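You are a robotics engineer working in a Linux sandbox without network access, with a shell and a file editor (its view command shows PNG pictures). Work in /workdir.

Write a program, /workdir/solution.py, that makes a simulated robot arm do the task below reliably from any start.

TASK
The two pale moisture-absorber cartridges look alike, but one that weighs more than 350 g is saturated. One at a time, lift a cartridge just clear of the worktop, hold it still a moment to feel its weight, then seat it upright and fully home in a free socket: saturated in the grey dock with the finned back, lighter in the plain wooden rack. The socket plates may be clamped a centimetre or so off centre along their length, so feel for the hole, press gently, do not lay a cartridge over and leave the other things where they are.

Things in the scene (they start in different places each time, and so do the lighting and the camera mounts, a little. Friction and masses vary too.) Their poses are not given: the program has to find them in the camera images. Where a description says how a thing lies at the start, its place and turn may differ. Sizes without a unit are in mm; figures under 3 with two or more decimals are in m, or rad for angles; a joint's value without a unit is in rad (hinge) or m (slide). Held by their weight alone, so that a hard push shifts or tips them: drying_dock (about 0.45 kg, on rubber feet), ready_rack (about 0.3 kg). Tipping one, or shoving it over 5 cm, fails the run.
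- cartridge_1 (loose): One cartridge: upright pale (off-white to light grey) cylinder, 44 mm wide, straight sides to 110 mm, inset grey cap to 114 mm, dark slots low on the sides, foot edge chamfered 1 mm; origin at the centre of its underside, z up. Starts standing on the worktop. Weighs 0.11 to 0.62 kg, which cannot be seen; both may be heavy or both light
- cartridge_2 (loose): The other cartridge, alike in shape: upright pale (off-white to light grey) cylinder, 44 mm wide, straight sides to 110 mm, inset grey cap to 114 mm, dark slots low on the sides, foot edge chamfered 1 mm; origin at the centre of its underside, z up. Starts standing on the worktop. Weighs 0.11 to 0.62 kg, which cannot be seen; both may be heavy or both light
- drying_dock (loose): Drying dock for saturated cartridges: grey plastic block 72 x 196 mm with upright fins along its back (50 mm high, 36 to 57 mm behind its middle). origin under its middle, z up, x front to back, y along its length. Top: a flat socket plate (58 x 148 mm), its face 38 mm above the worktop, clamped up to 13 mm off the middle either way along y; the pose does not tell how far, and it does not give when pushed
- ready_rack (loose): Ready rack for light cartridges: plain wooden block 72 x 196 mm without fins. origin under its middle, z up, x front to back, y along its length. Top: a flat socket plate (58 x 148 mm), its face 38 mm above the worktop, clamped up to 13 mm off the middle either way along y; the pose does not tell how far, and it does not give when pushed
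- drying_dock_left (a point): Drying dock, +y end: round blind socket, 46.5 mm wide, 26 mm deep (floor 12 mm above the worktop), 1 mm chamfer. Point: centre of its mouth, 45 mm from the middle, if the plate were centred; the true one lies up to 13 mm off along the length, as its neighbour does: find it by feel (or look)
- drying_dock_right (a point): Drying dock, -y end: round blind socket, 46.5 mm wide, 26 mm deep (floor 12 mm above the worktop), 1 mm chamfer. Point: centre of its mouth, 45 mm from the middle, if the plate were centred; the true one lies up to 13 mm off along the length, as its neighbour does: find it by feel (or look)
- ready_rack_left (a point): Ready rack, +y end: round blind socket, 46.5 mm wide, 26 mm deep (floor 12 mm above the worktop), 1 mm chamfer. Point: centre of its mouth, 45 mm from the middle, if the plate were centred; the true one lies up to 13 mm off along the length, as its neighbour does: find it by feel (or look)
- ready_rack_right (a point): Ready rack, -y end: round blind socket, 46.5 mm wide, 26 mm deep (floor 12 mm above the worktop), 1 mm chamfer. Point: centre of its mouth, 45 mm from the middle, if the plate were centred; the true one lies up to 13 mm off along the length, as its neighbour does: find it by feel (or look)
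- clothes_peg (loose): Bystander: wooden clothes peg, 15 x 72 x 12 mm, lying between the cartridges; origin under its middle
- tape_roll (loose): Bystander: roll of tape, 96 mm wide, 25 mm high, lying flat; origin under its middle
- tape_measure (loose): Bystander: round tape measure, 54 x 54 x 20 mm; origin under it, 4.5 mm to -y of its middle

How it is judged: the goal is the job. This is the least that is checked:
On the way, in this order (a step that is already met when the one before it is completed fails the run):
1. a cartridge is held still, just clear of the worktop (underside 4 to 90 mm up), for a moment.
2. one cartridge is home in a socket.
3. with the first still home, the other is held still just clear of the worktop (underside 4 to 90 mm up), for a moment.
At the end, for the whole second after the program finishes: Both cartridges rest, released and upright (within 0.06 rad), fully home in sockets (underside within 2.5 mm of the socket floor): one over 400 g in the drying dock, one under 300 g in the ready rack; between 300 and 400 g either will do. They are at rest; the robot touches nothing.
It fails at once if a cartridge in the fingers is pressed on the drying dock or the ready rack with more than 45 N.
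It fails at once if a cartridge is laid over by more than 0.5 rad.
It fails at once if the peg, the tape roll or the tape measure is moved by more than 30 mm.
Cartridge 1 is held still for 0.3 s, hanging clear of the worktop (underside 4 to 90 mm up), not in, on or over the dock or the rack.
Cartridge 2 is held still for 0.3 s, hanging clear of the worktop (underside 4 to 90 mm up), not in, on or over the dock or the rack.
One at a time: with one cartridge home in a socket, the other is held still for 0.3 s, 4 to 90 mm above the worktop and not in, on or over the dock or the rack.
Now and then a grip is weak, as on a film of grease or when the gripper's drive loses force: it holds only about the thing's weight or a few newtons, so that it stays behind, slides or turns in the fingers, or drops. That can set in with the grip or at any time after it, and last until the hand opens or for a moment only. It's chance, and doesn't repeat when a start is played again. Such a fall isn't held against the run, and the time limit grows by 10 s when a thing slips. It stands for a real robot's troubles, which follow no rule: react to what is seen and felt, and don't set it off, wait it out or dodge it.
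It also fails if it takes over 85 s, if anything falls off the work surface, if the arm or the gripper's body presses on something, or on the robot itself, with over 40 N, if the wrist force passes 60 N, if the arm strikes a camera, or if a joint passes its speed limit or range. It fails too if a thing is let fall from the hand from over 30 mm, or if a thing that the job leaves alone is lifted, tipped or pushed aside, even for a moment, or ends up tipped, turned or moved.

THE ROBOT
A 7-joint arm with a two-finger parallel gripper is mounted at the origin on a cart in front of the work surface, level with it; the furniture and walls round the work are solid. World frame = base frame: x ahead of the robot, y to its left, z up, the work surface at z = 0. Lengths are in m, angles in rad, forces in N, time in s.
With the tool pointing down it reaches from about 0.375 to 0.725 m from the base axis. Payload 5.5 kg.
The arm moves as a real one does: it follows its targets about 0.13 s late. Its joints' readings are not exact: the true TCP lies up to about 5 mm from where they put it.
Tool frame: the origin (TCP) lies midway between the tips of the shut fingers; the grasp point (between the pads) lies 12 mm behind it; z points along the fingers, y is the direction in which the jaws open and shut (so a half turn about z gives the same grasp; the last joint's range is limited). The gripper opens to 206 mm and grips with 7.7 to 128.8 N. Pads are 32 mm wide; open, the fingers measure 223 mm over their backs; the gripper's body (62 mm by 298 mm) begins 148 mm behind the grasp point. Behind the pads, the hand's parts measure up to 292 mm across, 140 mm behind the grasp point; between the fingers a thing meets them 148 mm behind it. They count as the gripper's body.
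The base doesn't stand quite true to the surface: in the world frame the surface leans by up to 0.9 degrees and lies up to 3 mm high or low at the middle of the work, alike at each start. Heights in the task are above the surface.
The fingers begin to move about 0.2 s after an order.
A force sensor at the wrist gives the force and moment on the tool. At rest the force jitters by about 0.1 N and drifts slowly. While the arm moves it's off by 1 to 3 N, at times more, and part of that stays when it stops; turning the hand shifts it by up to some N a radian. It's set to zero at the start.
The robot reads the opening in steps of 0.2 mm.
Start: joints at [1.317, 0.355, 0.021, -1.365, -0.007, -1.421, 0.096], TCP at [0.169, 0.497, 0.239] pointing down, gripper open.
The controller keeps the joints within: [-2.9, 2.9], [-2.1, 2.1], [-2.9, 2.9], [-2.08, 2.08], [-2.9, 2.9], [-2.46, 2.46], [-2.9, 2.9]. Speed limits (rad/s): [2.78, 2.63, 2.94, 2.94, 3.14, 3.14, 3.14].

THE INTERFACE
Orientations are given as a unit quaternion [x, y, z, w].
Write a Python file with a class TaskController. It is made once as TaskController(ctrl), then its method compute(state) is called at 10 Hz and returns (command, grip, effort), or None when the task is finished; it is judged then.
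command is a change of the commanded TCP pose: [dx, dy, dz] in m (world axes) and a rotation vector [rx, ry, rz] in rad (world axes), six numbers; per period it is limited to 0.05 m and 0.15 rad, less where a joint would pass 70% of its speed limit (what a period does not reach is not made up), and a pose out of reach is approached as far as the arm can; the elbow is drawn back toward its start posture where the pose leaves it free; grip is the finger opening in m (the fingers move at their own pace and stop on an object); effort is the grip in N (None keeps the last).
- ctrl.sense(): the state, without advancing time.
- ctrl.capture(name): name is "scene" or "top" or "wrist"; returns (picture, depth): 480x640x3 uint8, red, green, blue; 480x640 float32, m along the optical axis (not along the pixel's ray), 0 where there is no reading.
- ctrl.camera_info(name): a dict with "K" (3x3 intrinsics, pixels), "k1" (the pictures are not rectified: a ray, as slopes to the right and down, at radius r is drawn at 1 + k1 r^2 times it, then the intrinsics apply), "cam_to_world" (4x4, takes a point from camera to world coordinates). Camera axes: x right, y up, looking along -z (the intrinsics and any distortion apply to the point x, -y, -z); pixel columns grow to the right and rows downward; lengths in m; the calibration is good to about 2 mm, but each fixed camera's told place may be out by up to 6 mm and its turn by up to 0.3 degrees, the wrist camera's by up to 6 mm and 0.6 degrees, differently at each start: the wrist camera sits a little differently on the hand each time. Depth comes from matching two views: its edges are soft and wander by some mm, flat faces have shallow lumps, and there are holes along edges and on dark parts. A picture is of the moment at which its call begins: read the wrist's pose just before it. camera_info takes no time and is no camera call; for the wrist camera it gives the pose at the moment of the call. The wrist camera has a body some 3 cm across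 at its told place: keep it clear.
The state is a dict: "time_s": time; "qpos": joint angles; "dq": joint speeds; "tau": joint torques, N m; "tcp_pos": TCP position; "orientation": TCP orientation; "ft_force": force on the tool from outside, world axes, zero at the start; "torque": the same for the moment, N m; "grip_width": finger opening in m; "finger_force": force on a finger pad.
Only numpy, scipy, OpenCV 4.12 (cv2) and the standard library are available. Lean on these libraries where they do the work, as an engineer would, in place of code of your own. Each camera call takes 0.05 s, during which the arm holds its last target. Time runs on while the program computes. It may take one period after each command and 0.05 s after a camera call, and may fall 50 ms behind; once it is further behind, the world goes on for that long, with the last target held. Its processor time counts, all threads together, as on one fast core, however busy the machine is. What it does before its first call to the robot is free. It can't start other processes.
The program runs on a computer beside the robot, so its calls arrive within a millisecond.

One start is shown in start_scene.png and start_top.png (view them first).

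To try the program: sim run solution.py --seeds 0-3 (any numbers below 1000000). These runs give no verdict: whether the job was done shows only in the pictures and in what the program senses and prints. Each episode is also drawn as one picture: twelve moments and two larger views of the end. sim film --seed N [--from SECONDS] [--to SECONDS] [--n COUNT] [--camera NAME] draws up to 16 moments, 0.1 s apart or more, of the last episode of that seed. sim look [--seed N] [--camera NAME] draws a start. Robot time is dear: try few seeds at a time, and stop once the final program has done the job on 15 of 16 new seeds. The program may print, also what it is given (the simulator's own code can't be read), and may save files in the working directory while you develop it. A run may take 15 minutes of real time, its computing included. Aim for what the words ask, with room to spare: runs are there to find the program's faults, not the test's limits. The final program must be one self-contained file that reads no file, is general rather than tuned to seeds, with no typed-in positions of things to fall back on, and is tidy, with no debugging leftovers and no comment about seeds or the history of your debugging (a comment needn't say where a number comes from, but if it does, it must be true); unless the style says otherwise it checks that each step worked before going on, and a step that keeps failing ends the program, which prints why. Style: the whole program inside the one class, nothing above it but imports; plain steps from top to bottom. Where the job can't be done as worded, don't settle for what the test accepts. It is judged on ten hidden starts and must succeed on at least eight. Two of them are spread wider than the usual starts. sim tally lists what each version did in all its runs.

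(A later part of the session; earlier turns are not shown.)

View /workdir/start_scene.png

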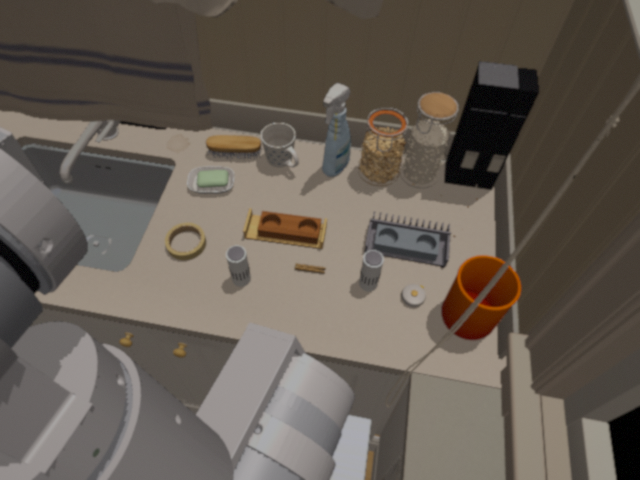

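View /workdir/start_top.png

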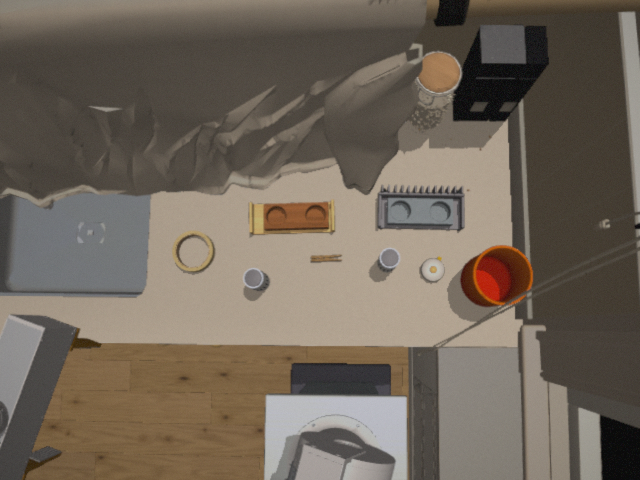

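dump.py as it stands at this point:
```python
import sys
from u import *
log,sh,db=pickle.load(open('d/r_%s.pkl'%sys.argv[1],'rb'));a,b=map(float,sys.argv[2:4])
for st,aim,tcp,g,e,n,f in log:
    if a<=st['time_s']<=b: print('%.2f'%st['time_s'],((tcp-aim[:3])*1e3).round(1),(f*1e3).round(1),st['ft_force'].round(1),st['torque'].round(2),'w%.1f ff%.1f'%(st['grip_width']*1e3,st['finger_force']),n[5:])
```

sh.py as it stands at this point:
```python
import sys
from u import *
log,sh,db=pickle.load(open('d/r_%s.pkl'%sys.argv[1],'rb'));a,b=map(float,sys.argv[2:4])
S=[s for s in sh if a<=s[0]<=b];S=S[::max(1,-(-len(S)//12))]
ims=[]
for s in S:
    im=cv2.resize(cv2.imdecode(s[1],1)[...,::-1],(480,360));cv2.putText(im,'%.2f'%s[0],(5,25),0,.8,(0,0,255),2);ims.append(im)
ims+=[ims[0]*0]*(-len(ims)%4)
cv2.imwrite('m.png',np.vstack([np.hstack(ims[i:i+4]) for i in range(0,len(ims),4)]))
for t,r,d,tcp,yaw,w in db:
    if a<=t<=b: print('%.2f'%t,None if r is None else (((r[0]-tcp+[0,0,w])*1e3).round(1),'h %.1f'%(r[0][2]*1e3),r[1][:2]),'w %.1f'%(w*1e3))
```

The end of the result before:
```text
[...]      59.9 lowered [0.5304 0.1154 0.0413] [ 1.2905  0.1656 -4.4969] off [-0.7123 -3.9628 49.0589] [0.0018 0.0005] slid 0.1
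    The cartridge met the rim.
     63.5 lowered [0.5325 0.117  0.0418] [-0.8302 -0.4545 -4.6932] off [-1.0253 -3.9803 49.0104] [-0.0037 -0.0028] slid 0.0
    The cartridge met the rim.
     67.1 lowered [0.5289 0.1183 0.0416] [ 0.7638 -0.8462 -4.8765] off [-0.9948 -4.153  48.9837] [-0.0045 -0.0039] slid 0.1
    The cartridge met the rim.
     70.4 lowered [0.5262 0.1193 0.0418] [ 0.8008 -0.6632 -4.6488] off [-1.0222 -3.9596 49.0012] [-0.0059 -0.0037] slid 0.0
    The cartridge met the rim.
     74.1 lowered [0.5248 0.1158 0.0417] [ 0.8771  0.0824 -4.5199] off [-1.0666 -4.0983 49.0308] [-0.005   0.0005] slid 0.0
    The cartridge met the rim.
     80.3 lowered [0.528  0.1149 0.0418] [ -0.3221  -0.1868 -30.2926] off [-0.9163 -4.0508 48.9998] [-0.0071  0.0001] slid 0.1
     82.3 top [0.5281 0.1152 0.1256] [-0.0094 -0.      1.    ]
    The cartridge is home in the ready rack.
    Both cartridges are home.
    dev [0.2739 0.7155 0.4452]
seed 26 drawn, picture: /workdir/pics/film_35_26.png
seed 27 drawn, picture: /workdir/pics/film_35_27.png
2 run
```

```bash
cd /workdir; python3 dump.py 3019913 17.3 26.2 | cut -c1-130; echo;  python3 dump.py 3019913 55.2 64.2| cut -c1-130; python3 sh.py 3019913 52 83 >/dev/null
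```

View /workdir/pics/film_35_27.png

```text
17.41 [0.3 0.3 2.3] [659.9 -64.4  39.1] [-0.3 -0.  -3.5] [-0.01  0.01  0.01] w43.0 ff12.0 insert/insert/lower/lower
17.56 [0.1 0.4 1.8] [659.8 -64.3  38. ] [-0.2  0.3 -3.9] [0.   0.02 0.  ] w43.0 ff12.0 insert/insert/lower/lower
17.71 [0.4 0.3 0.3] [660.1 -64.4  37.7] [-2.4  0.4  7.3] [0.26 0.6  0.02] w43.0 ff12.0 insert/insert/lower/lower
17.81 [0.4 0.2 0.2] [660.2 -64.5  37.7] [-3.3  1.  12.2] [0.59 0.79 0.04] w43.0 ff12.0 insert/insert/mean_wrench
17.96 [0.5 0.2 0.2] [660.3 -64.5  37.7] [-3.8  0.8 13.3] [0.43 0.99 0.05] w43.0 ff12.0 insert/insert/mean_wrench
18.06 [ 0.5  0.2 -1.5] [660.3 -64.5  37.7] [-3.9  0.8 13.8] [0.5  1.08 0.06] w43.0 ff12.0 insert/insert/move
18.16 [ 0.6  0.2 -3.2] [660.4 -64.5  37.6] [-4.4  0.7 14.6] [0.5  1.18 0.07] w43.0 ff12.0 insert/insert/move
18.26 [ 0.7  0.2 -3.2] [660.5 -64.6  37.6] [-4.5  0.1 14.9] [0.27 1.22 0.04] w43.0 ff12.0 insert/insert/settle
18.36 [ 0.5  0.2 -3.2] [660.3 -64.6  37.6] [-3.2 -0.  14.8] [0.31 0.85 0.01] w43.0 ff12.0 insert/insert/settle
18.46 [ 0.3  0.2 -3.2] [660.1 -64.6  37.6] [-2.3  0.1 15.2] [ 0.3   0.56 -0.01] w43.0 ff12.0 insert/insert/settle
18.56 [ 0.3  0.1 -3.2] [660.1 -64.6  37.6] [-2.1  0.1 15.4] [ 0.31  0.51 -0.  ] w43.0 ff12.0 insert/insert/settle
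18.66 [ 0.3  0.1 -3.2] [660.1 -64.6  37.6] [-2.2  0.1 16. ] [ 0.31  0.54 -0.  ] w43.0 ff12.0 insert/insert/settle
18.76 [ 0.3  0.2 -3.2] [660.1 -64.6  37.6] [-2.2  0.2 16.1] [0.33 0.59 0.01] w43.0 ff12.0 insert/insert/settle
18.86 [ 0.4  0.1 -3.2] [660.2 -64.6  37.6] [-2.4  0.2 16.6] [0.34 0.62 0.01] w43.0 ff12.0 insert/insert/settle
18.96 [ 0.4  0.1 -3.2] [660.2 -64.6  37.6] [-2.7  0.3 17. ] [0.36 0.68 0.  ] w43.0 ff12.0 insert/insert/settle
19.06 [ 0.4  0.1 -3.2] [660.2 -64.6  37.6] [-2.9  0.2 17.3] [0.37 0.72 0.  ] w43.0 ff12.0 insert/insert/settle
19.16 [ 0.4  0.1 -3.3] [660.2 -64.6  37.5] [-2.7  0.2 16.3] [ 0.29  0.72 -0.01] w43.0 ff12.0 insert/insert/settle
19.26 [ 0.4  0.1 -3.3] [660.2 -64.6  37.5] [-2.9  0.2 16.6] [ 0.32  0.79 -0.  ] w43.0 ff12.0 insert/insert/settle
19.36 [ 0.5  0.1 -3.3] [660.3 -64.6  37.5] [-3.2  0.3 16.9] [0.32 0.85 0.  ] w43.0 ff12.0 insert/insert/settle
19.46 [ 0.6  1.  -3.3] [660.2 -64.7  37.6] [-3.5  0.3 17.4] [0.33 0.92 0.01] w43.0 ff12.0 insert/insert/move
19.76 [ 0.8  1.9 -3.4] [660.2 -64.8  37.6] [-3.5  0.6 16.2] [0.45 0.9  0.01] w43.0 ff12.0 insert/insert/move
19.86 [ 0.8  1.6 -3.4] [660.2 -65.1  37.6] [-2.6  3.3 13.8] [1.34 0.62 0.02] w43.0 ff12.1 insert/insert/settle
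19.96 [ 0.8  1.2 -3.4] [660.2 -65.5  37.6] [-1.5  3.7 14. ] [1.51 0.34 0.03] w43.0 ff12.1 insert/insert/settle
20.06 [ 0.8  1.  -3.5] [660.2 -65.7  37.5] [-1.3  3.6 14.2] [1.56 0.24 0.02] w43.0 ff12.1 insert/insert/settle
20.16 [ 0.8  1.  -3.5] [660.2 -65.7  37.5] [-1.4  3.2 14.7] [1.39 0.27 0.03] w43.0 ff12.1 insert/insert/settle
20.26 [ 0.8  1.  -3.5] [660.2 -65.7  37.5] [-1.5  2.9 15.1] [1.3  0.28 0.03] w43.0 ff12.1 insert/insert/settle
20.36 [ 0.9  1.  -3.5] [660.2 -65.7  37.5] [-1.6  2.7 15.5] [1.23 0.33 0.02] w43.0 ff12.1 insert/insert/settle
20.46 [ 0.9  1.  -3.5] [660.2 -65.7  37.5] [-1.7  2.6 15.8] [1.19 0.38 0.04] w43.0 ff12.1 insert/insert/settle
20.56 [ 0.9  1.  -3.5] [660.2 -65.7  37.5] [-1.6  1.9 14.8] [0.94 0.32 0.04] w43.0 ff12.1 insert/insert/settle
20.66 [ 0.9  1.  -3.5] [660.2 -65.7  37.5] [-1.6  2.1 15.1] [0.97 0.34 0.03] w43.0 ff12.1 insert/insert/settle
20.76 [ 0.9  1.  -3.5] [660.3 -65.7  37.5] [-1.7  1.8 15.5] [0.91 0.39 0.01] w43.0 ff12.1 insert/insert/settle
20.86 [ 0.9  1.  -3.5] [660.3 -65.7  37.5] [-1.9  1.7 15.9] [0.85 0.42 0.03] w43.0 ff12.1 insert/insert/settle
20.96 [ 0.9  0.9 -3.5] [660.3 -65.7  37.5] [-2.2  2.2 15.8] [1.05 0.49 0.02] w43.0 ff12.1 insert/insert/settle
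21.06 [ 1.   0.9 -3.5] [660.3 -65.7  37.5] [-2.4  2.2 15.9] [1.08 0.52 0.02] w43.0 ff12.1 insert/insert/mean_wrench
21.16 [ 1.   0.9 -3.5] [660.3 -65.7  37.5] [-2.3  2.2 16.1] [1.08 0.57 0.02] w43.0 ff12.1 insert/insert/mean_wrench
21.26 [ 1.   0.9 -2.8] [660.2 -65.8  37.6] [-2.6  2.2 16.3] [1.1  0.6  0.03] w43.0 ff12.1 insert/insert/lower/lower
21.41 [ 1.   0.9 -2.1] [660.1 -66.   37.5] [-2.6  2.4 16.5] [1.11 0.63 0.04] w43.0 ff12.1 insert/insert/lower/lower
21.56 [ 1.   0.9 -1.4] [660.1 -65.9  37.6] [-2.6  2.3 16.5] [1.12 0.63 0.04] w43.0 ff12.1 insert/insert/lower/lower
21.71 [ 1.   0.9 -0.7] [660.1 -66.1  37.6] [-2.6  2.4 16.5] [1.12 0.64 0.03] w43.0 ff12.1 insert/insert/lower/lower
21.86 [ 1.   0.9 -0. ] [660.1 -65.9  37.6] [-2.6  2.3 16.5] [1.12 0.64 0.01] w43.0 ff12.1 insert/insert/lower/lower
22.01 [1.  0.9 0.7] [660.3 -66.   37.6] [-2.5  2.3 16.9] [1.12 0.59 0.04] w43.0 ff12.1 insert/insert/lower/lower
22.16 [0.9 0.7 0.1] [660.2 -66.2  37.4] [-2.3  1.2 20.7] [ 0.7   0.5  -0.01] w43.0 ff12.1 insert/insert/lower/lower
22.26 [ 1.   0.6 -0.1] [660.1 -66.4  37.5] [-2.4  0.5 22.9] [ 0.5   0.54 -0.03] w43.1 ff12.1 insert/insert/mean_wrench
22.41 [ 1.   0.5 -0.1] [660.1 -66.4  37.5] [-2.4  0.7 23.2] [ 0.61  0.55 -0.04] w43.1 ff12.1 insert/insert/mean_wrench
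22.51 [ 1.   0.5 -1.8] [660.1 -66.4  37.5] [-2.4  0.7 23.3] [ 0.62  0.54 -0.03] w43.1 ff12.1 insert/insert/move
22.61 [ 1.   0.5 -3.6] [660.1 -66.4  37.5] [-2.3  0.7 23.2] [ 0.61  0.55 -0.03] w43.1 ff12.1 insert/insert/move
22.71 [ 1.   0.5 -3.6] [660.1 -66.4  37.5] [-2.4  0.8 23.3] [ 0.62  0.53 -0.04] w43.1 ff12.1 insert/insert/settle
22.81 [ 1.   0.4 -3.6] [660.1 -66.5  37.5] [-2.4  1.2 21.7] [ 0.76  0.53 -0.04] w43.1 ff12.1 insert/insert/settle
22.91 [ 1.   0.4 -3.6] [660.1 -66.5  37.4] [-2.7  1.6 22. ] [ 0.93  0.64 -0.02] w43.1 ff12.1 insert/insert/settle
23.01 [ 1.   0.4 -3.6] [660.1 -66.5  37.4] [-2.9  1.4 22.3] [ 0.85  0.69 -0.01] w43.1 ff12.1 insert/insert/settle
23.11 [ 1.   0.4 -3.6] [660.1 -66.5  37.4] [-2.9  1.5 22.5] [ 0.84  0.7  -0.02] w43.1 ff12.1 insert/insert/settle
23.21 [ 1.   0.4 -3.7] [660.1 -66.5  37.4] [-3.   1.4 22.6] [ 0.84  0.71 -0.03] w43.1 ff12.1 insert/insert/settle
23.31 [ 1.1  0.4 -3.6] [660.1 -66.5  37.4] [-2.9  1.4 22.7] [ 0.83  0.74 -0.02] w43.1 ff12.1 insert/insert/settle
23.41 [ 1.1  0.4 -3.6] [660.2 -66.5  37.4] [-3.   1.4 22.8] [ 0.84  0.74 -0.01] w43.1 ff12.1 insert/insert/settle
23.51 [ 1.1  0.4 -3.7] [660.2 -66.5  37.4] [-3.1  1.4 22.9] [ 0.84  0.76 -0.01] w43.1 ff12.1 insert/insert/settle
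23.61 [ 0.9  0.4 -3.7] [660.  -66.5  37.4] [-2.   1.5 22.4] [ 0.82  0.43 -0.04] w43.1 ff12.1 insert/insert/settle
23.71 [ 0.9  0.4 -3.7] [660.  -66.5  37.4] [-2.3  1.5 22.4] [ 0.83  0.46 -0.05] w43.1 ff12.1 insert/insert/settle
23.81 [ 0.9  0.4 -3.7] [660.  -66.5  37.4] [-2.2  1.5 22.5] [ 0.83  0.46 -0.06] w43.1 ff12.1 insert/insert/settle
23.91 [ 2.   1.5 -3.6] [660.  -66.6  37.4] [-2.2  1.5 22.5] [ 0.84  0.48 -0.05] w43.1 ff12.1 insert/insert/move
24.21 [ 2.   1.5 -3.6] [660.  -66.7  37.4] [-2.2  2.3 22.4] [ 1.12  0.52 -0.02] w43.1 ff12.1 insert/insert/settle
24.31 [ 2.   1.1 -3.4] [660.  -67.   37.6] [-1.3  3.4 12.5] [1.37 0.24 0.02] w43.1 ff12.1 insert/insert/settle
24.41 [ 2.   0.8 -3.4] [659.9 -67.3  37.6] [-0.6  3.   9.2] [1.14 0.05 0.  ] w43.1 ff12.0 insert/insert/settle
24.51 [ 1.9  0.7 -3.4] [659.9 -67.4  37.6] [-0.4  2.9  9. ] [1.14 0.02 0.01] w43.1 ff12.0 insert/insert/settle
24.61 [ 1.9  0.7 -3.4] [659.9 -67.4  37.6] [-0.5  2.9  9.1] [ 1.16  0.03 -0.  ] w43.1 ff12.0 insert/insert/settle
24.71 [ 1.9  0.7 -3.4] [659.9 -67.4  37.6] [-0.5  3.   9.1] [1.16 0.03 0.01] w43.1 ff12.0 insert/insert/settle
24.81 [ 1.9  0.7 -3.4] [659.9 -67.4  37.6] [-0.5  2.9  9.1] [ 1.15  0.04 -0.  ] w43.1 ff12.0 insert/insert/settle
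24.91 [ 1.9  0.7 -3.4] [659.9 -67.4  37.6] [-0.5  2.9  9.1] [1.15 0.02 0.01] w43.1 ff12.0 insert/insert/settle
25.01 [ 1.9  0.7 -3.4] [659.9 -67.4  37.6] [-0.5  2.9  9.1] [1.15 0.04 0.02] w43.1 ff12.0 insert/insert/settle
25.11 [ 1.9  0.7 -3.4] [659.9 -67.4  37.6] [-0.4  2.9  9.2] [1.15 0.02 0.01] w43.1 ff12.0 insert/insert/settle
25.21 [ 1.9  0.7 -3.4] [659.9 -67.4  37.6] [-0.5  2.9  9.2] [1.16 0.02 0.02] w43.1 ff12.0 insert/insert/settle
25.31 [ 1.9  0.7 -3.4] [659.9 -67.4  37.6] [-0.5  3.   9.1] [1.13 0.02 0.02] w43.1 ff12.0 insert/insert/settle
25.41 [ 1.9  0.7 -3.4] [659.9 -67.4  37.6] [-0.5  3.   9.2] [1.14 0.04 0.01] w43.1 ff12.0 insert/insert/mean_wrench
25.51 [ 1.9  0.7 -3.4] [659.9 -67.4  37.6] [-0.4  3.   9.1] [1.16 0.03 0.01] w43.1 ff12.0 insert/insert/mean_wrench
25.61 [ 1.9  0.7 -2.7] [660.  -67.4  37.5] [-0.6  2.9  9.2] [1.16 0.04 0.02] w43.1 ff12.0 insert/insert/lower/lower
25.76 [ 1.9  0.7 -2. ] [660.  -67.4  37.5] [-0.5  3.   9. ] [1.17 0.02 0.  ] w43.1 ff12.0 insert/insert/lower/lower
25.91 [ 1.8  0.7 -0.4] [659.8 -67.4  37.4] [ 0.4  2.  14.4] [ 0.98 -0.28 -0.04] w43.1 ff12.1 insert/insert/lower/lower
26.01 [ 1.6  0.7 -0.5] [659.5 -67.4  37.4] [ 1.5  1.  19.5] [ 0.8  -0.57 -0.1 ] w43.1 ff12.1 insert/insert/mean_wrench
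26.16 [ 1.3  0.7 -1.1] [659.2 -67.4  36.8] [ 0.  -0.4 23.7] [ 0.34 -0.12 -0.03] w43.1 ff12.1 insert/insert/mean_wrench

55.21 [0.2 0.4 1.8] [528.8 114.   38.7] [-0.6 -0.1 -3.3] [-0.    0.02 -0.  ] w43.0 ff12.0 insert/insert/lower/lower
55.36 [0.1 0.4 1.7] [528.8 114.   37.8] [-0.4  0.1 -3. ] [-0.01  0.03  0.01] w43.0 ff12.0 insert/insert/lower/lower
55.51 [0.3 0.4 0.2] [528.9 114.   37.3] [0.3 0.3 1.5] [ 0.06 -0.09 -0.01] w43.0 ff12.0 insert/insert/lower/lower
55.61 [0.6 0.4 0.1] [529.4 114.   37.2] [-0.3  0.3  3.7] [ 0.04  0.03 -0.  ] w43.0 ff12.0 insert/insert/mean_wrench
55.76 [0.7 0.4 0.1] [529.5 114.   37.2] [-0.3  0.2  4.6] [-0.06  0.04  0.01] w43.0 ff12.0 insert/insert/mean_wrench
55.86 [ 0.7  0.4 -1.9] [529.5 114.   37.1] [-0.3  0.2  5. ] [-0.09  0.05  0.  ] w43.0 ff12.0 insert/insert/move
55.96 [ 0.8  0.4 -3.8] [529.6 114.   37.1] [-0.3 -0.   5.5] [-0.14  0.08 -0.  ] w43.0 ff12.0 insert/insert/move
56.06 [ 0.9  0.4 -3.9] [529.7 114.   37.1] [-0.5  0.2  5.9] [-0.1   0.12  0.01] w43.0 ff12.0 insert/insert/settle
56.16 [ 0.1  0.3 -3.9] [528.9 113.9  37.1] [ 2.   2.1 12. ] [ 0.59 -0.72 -0.01] w43.0 ff12.0 insert/insert/settle
56.26 [-0.   0.3 -3.9] [528.8 113.9  37. ] [ 2.9  2.1 13.3] [ 0.7  -0.93 -0.01] w43.0 ff12.0 insert/insert/settle
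56.36 [-0.   0.3 -3.9] [528.8 113.9  37. ] [ 3.   2.3 13.9] [ 0.71 -0.96 -0.02] w43.0 ff12.0 insert/insert/settle
56.46 [ 0.   0.3 -3.9] [528.8 113.9  37. ] [ 3.   2.2 14.5] [ 0.72 -0.97 -0.02] w43.0 ff12.0 insert/insert/settle
56.56 [ 0.1  0.3 -4. ] [528.9 113.9  37. ] [ 2.9  2.2 14.8] [ 0.7  -0.94 -0.03] w43.0 ff12.0 insert/insert/settle
56.66 [ 0.1  0.4 -4. ] [528.9 113.9  37. ] [ 2.9  2.2 15.1] [ 0.69 -0.91 -0.01] w43.0 ff12.0 insert/insert/settle
56.76 [ 0.2  0.4 -3.9] [529.  113.9  37. ] [ 2.6  1.9 13.6] [ 0.61 -0.83 -0.01] w43.0 ff12.0 insert/insert/settle
56.86 [ 0.2  0.4 -3.8] [529.  114.   37.1] [1.6 1.2 8.8] [ 0.36 -0.52  0.  ] w43.0 ff12.0 insert/insert/settle
56.96 [ 0.3  0.4 -3.9] [529.1 114.   37.1] [1.5 1.2 8.9] [ 0.36 -0.51 -0.01] w43.0 ff12.0 insert/insert/settle
57.06 [ 0.3  0.4 -3.9] [529.1 114.   37.1] [1.6 1.2 9.2] [ 0.35 -0.48 -0.01] w43.0 ff12.0 insert/insert/settle
57.16 [ 0.4  0.4 -3.9] [529.2 114.   37.1] [1.4 1.2 9.4] [ 0.34 -0.46 -0.01] w43.0 ff12.0 insert/insert/settle
57.26 [-0.3 -0.3 -3.9] [529.3 114.   37.1] [1.5 1.2 9.6] [ 0.34 -0.44 -0.  ] w43.0 ff12.0 insert/insert/move
57.56 [-1.1 -1.  -3.9] [529.2 114.   37.1] [ 1.8  1.9 10.8] [ 0.57 -0.6  -0.01] w43.0 ff12.0 insert/insert/move
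57.66 [-1.2 -0.9 -3.9] [529.  114.1  37.1] [1.9 0.4 8.5] [ 0.09 -0.6   0.01] w43.0 ff12.0 insert/insert/settle
57.76 [-1.4 -0.6 -3.6] [528.8 114.4  37.4] [ 0.1 -0.3 -1.5] [-0.11 -0.1   0.01] w43.0 ff12.0 insert/insert/settle
57.86 [-2.1 -0.3 -3.4] [528.2 114.8  37.6] [-0.6  0.1 -3.6] [ 0.    0.04 -0.01] w43.0 ff12.0 insert/insert/settle
57.96 [-1.6  0.1 -2.7] [528.7 115.1  38.3] [-0.6 -0.3 -3.7] [-0.    0.02  0.  ] w43.0 ff12.0 insert/insert/settle
58.06 [-0.8  0.3 -1.7] [529.5 115.4  39.3] [-0.3 -0.2 -3.4] [-0.   -0.    0.01] w43.0 ff12.0 insert/insert/settle
58.16 [-0.3  0.4 -0.7] [530.  115.4  40.3] [-0.3  0.  -3.3] [-0.01  0.02  0.  ] w43.0 ff12.0 insert/insert/settle
58.26 [ 0.   0.2 -0.1] [530.2 115.2  40.9] [-0.3 -0.2 -3.3] [-0.02  0.02  0.01] w43.0 ff12.0 insert/insert/settle
58.36 [0.1 0.2 0.2] [530.3 115.2  41.2] [-0.3 -0.1 -3.3] [0.   0.02 0.  ] w43.0 ff12.0 insert/insert/mean_wrench
58.46 [0.1 0.3 0.3] [530.3 115.3  41.3] [-0.5 -0.1 -3.3] [-0.03  0.03  0.01] w43.0 ff12.0 insert/insert/mean_wrench
58.56 [0.1 0.3 1. ] [530.  115.2  41.2] [-0.4 -0.1 -3.3] [-0.01  0.02  0.01] w43.0 ff12.0 insert/insert/lower/lower
58.71 [0.2 0.4 1.7] [530.1 115.3  41.3] [-0.4 -0.1 -3.3] [-0.01  0.03 -0.  ] w43.0 ff12.0 insert/insert/lower/lower
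58.86 [0.2 0.4 2.4] [530.  115.4  41.3] [-0.5 -0.2 -3.4] [-0.02  0.03 -0.01] w43.0 ff12.0 insert/insert/lower/lower
59.01 [0.2 0.4 3.1] [530.1 115.3  41.2] [-0.5 -0.1 -3.4] [-0.    0.02  0.01] w43.0 ff12.0 insert/insert/lower/lower
59.16 [0.7 0.6 3.8] [530.7 115.6  41.3] [-0.5 -0.1 -3.4] [-0.02  0.04 -0.01] w43.0 ff12.0 insert/insert/lower/lower
59.31 [1.4 0.8 4. ] [531.5 115.8  40.7] [-0.3  0.1 -3.2] [-0.01  0.03 -0.  ] w43.0 ff12.0 insert/insert/lower/lower
59.46 [0.8 0.6 3.7] [530.5 115.5  39.7] [-0.5  0.2 -3.3] [-0.02  0.04 -0.  ] w43.0 ff12.0 insert/insert/lower/lower
59.61 [0.6 0.5 3. ] [530.4 115.3  38.3] [-0.4  0.  -3.4] [-0.01  0.03  0.  ] w43.0 ff12.0 insert/insert/lower/lower
59.76 [0.6 0.5 0.3] [530.4 115.3  36.9] [0.7 0.4 3.8] [ 0.01 -0.29 -0.  ] w43.0 ff12.0 insert/insert/lower/lower
59.86 [1.  0.5 0.1] [531.7 115.5  36.8] [0.5 0.9 5.4] [ 0.22 -0.21  0.  ] w43.0 ff12.0 insert/insert/mean_wrench
60.01 [1.  0.4 0.1] [531.7 115.5  36.8] [0.6 1.3 5.4] [ 0.39 -0.2  -0.02] w43.0 ff12.0 insert/insert/mean_wrench
60.11 [ 1.   0.5 -1. ] [531.7 115.6  36.8] [0.7 0.  5.6] [-0.13 -0.22  0.01] w43.0 ff12.0 insert/insert/move
60.21 [ 1.   0.6 -3.1] [531.6 115.7  36.8] [0.1 0.3 2.4] [ 0.06 -0.11 -0.01] w43.0 ff12.0 insert/insert/move
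60.31 [ 1.   0.7 -4.2] [531.6 115.8  36.7] [-0.5  0.  -3.7] [ 0.02 -0.02  0.01] w43.0 ff12.0 insert/insert/move
60.41 [-0.8  0.3 -4.2] [529.8 115.4  36.7] [ 0.7  0.8 -3.5] [ 0.26 -0.4  -0.02] w43.0 ff12.0 insert/insert/settle
60.51 [-2.5 -0.5 -3.9] [528.1 114.6  37. ] [-0.3  0.6 -4.1] [ 0.14 -0.23 -0.01] w43.0 ff12.0 insert/insert/settle
60.61 [-1.7 -0.3 -2.7] [528.9 114.8  38.2] [-0.4 -0.  -3.6] [-0.01  0.02  0.01] w43.0 ff12.0 insert/insert/settle
60.71 [-0.6  0.  -1.2] [530.  115.1  39.7] [-0.4 -0.3 -2.9] [-0.01 -0.   -0.  ] w43.0 ff12.0 insert/insert/settle
60.81 [-0.2  0.2 -0.3] [530.5 115.3  40.6] [-0.3  0.  -2.9] [-0.01  0.01  0.01] w43.0 ff12.0 insert/insert/settle
60.91 [-1.  -0.4 -0.1] [529.8 115.3  40.8] [-0.1 -0.1 -3. ] [-0.01  0.01  0.  ] w43.0 ff12.0 insert/insert/move
61.21 [-1.7 -1.   0.2] [530.1 115.3  41.2] [-0.3  0.2 -3.5] [-0.01  0.03 -0.01] w43.0 ff12.0 insert/insert/move
61.31 [-0.9 -0.6  0.8] [530.8 115.8  41.8] [-0.4  0.3 -3.1] [-0.04  0.05  0.  ] w43.0 ff12.0 insert/insert/settle
61.41 [0.6 0.5 1.9] [532.4 116.9  42.9] [-0.3  0.1 -3.6] [ 0.01 -0.    0.  ] w43.0 ff12.0 insert/insert/settle
61.51 [1.4 1.  2.4] [533.1 117.3  43.4] [-0.1  0.  -3.4] [ 0.01  0.   -0.01] w43.0 ff12.0 insert/insert/settle
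61.61 [1.3 0.9 2.4] [533.  117.3  43.4] [-0.3 -0.2 -3.7] [-0.01  0.03  0.  ] w43.0 ff12.0 insert/insert/settle
61.71 [1.3 0.9 2.4] [533.  117.2  43.4] [-0.2 -0.  -3.6] [-0.02  0.02 -0.02] w43.0 ff12.0 insert/insert/settle
61.81 [1.2 0.8 2.1] [533.  117.1  43.1] [-0.3 -0.1 -3.6] [-0.02  0.04 -0.01] w43.0 ff12.0 insert/insert/settle
61.91 [1.  0.5 1.5] [532.8 116.8  42.5] [-0.3 -0.2 -3.7] [-0.02  0.05  0.01] w43.0 ff12.0 insert/insert/settle
62.01 [0.9 0.3 1. ] [532.6 116.6  42. ] [-0.7 -0.3 -3.7] [-0.02  0.03 -0.  ] w43.0 ff12.0 insert/insert/settle
62.11 [0.8 0.5 0.8] [532.5 116.8  41.8] [-0.3 -0.1 -3.5] [-0.01  0.04  0.  ] w43.0 ff12.0 insert/insert/mean_wrench
62.21 [0.8 0.7 0.8] [532.5 117.1  41.8] [-0.4 -0.1 -3.3] [-0.01  0.03 -0.01] w43.0 ff12.0 insert/insert/mean_wrench
62.31 [0.8 0.6 1.5] [532.5 116.8  41.8] [-0.1 -0.3 -3.3] [-0.01  0.03 -0.  ] w43.0 ff12.0 insert/insert/lower/lower
62.46 [0.9 0.5 2.2] [532.5 116.6  41.8] [-0.3 -0.1 -3.4] [-0.01  0.03 -0.01] w43.0 ff12.0 insert/insert/lower/lower
62.61 [0.7 0.4 2.6] [532.4 116.7  41.5] [-0.3  0.3 -3.4] [-0.   -0.01  0.  ] w43.0 ff12.0 insert/insert/lower/lower
62.76 [-0.9 -0.1  2. ] [531.1 116.3  40.2] [-0.5  0.3 -3.6] [-0.    0.02  0.01] w43.0 ff12.0 insert/insert/lower/lower
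62.91 [-1.4 -0.3  1.8] [530.7 116.1  39.3] [-0.6 -0.2 -3. ] [-0.01  0.04  0.  ] w43.0 ff12.0 insert/insert/lower/lower
63.06 [-0.4  0.   1.8] [531.4 116.3  38.7] [-0.2  0.  -3.5] [-0.02  0.02  0.  ] w43.0 ff12.0 insert/insert/lower/lower
63.21 [-0.1  0.1  1.8] [531.8 116.4  38. ] [-0.5  0.2 -3.2] [ 0.    0.01 -0.01] w43.0 ff12.0 insert/insert/lower/lower
63.36 [0.  0.1 0.2] [531.9 116.4  37.2] [-1.3  0.   0.6] [-0.05  0.26  0.  ] w43.0 ff12.0 insert/insert/lower/lower
63.46 [0.  0.1 0. ] [531.7 116.5  37.1] [-2.3 -0.3  4.5] [-0.11  0.54  0.  ] w43.0 ff12.0 insert/insert/mean_wrench
63.61 [0.  0.1 0. ] [531.7 116.5  37.1] [-2.2 -0.3  4.4] [-0.11  0.52  0.01] w43.0 ff12.0 insert/insert/mean_wrench
63.71 [ 0.   0.1 -1.9] [531.7 116.5  37.1] [-2.2 -0.4  4.3] [-0.11  0.53  0.01] w43.0 ff12.0 insert/insert/move
63.81 [ 0.   0.1 -3.9] [531.7 116.5  37.1] [-2.2 -0.3  4.4] [-0.11  0.51  0.  ] w43.0 ff12.0 insert/insert/move
63.91 [ 0.   0.1 -3.9] [531.7 116.5  37.1] [-2.2 -0.3  4.4] [-0.12  0.52  0.01] w43.0 ff12.0 insert/insert/settle
64.01 [-1.  -0.2 -3.6] [530.6 116.2  37.3] [-0.5  0.4 -3.3] [ 0.01  0.05 -0.  ] w43.0 ff12.0 insert/insert/settle
64.11 [-1.3 -0.2 -3. ] [530.4 116.1  38. ] [-0.8  0.3 -3.8] [ 0.    0.04 -0.01] w43.0 ff12.0 insert/insert/settle
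```

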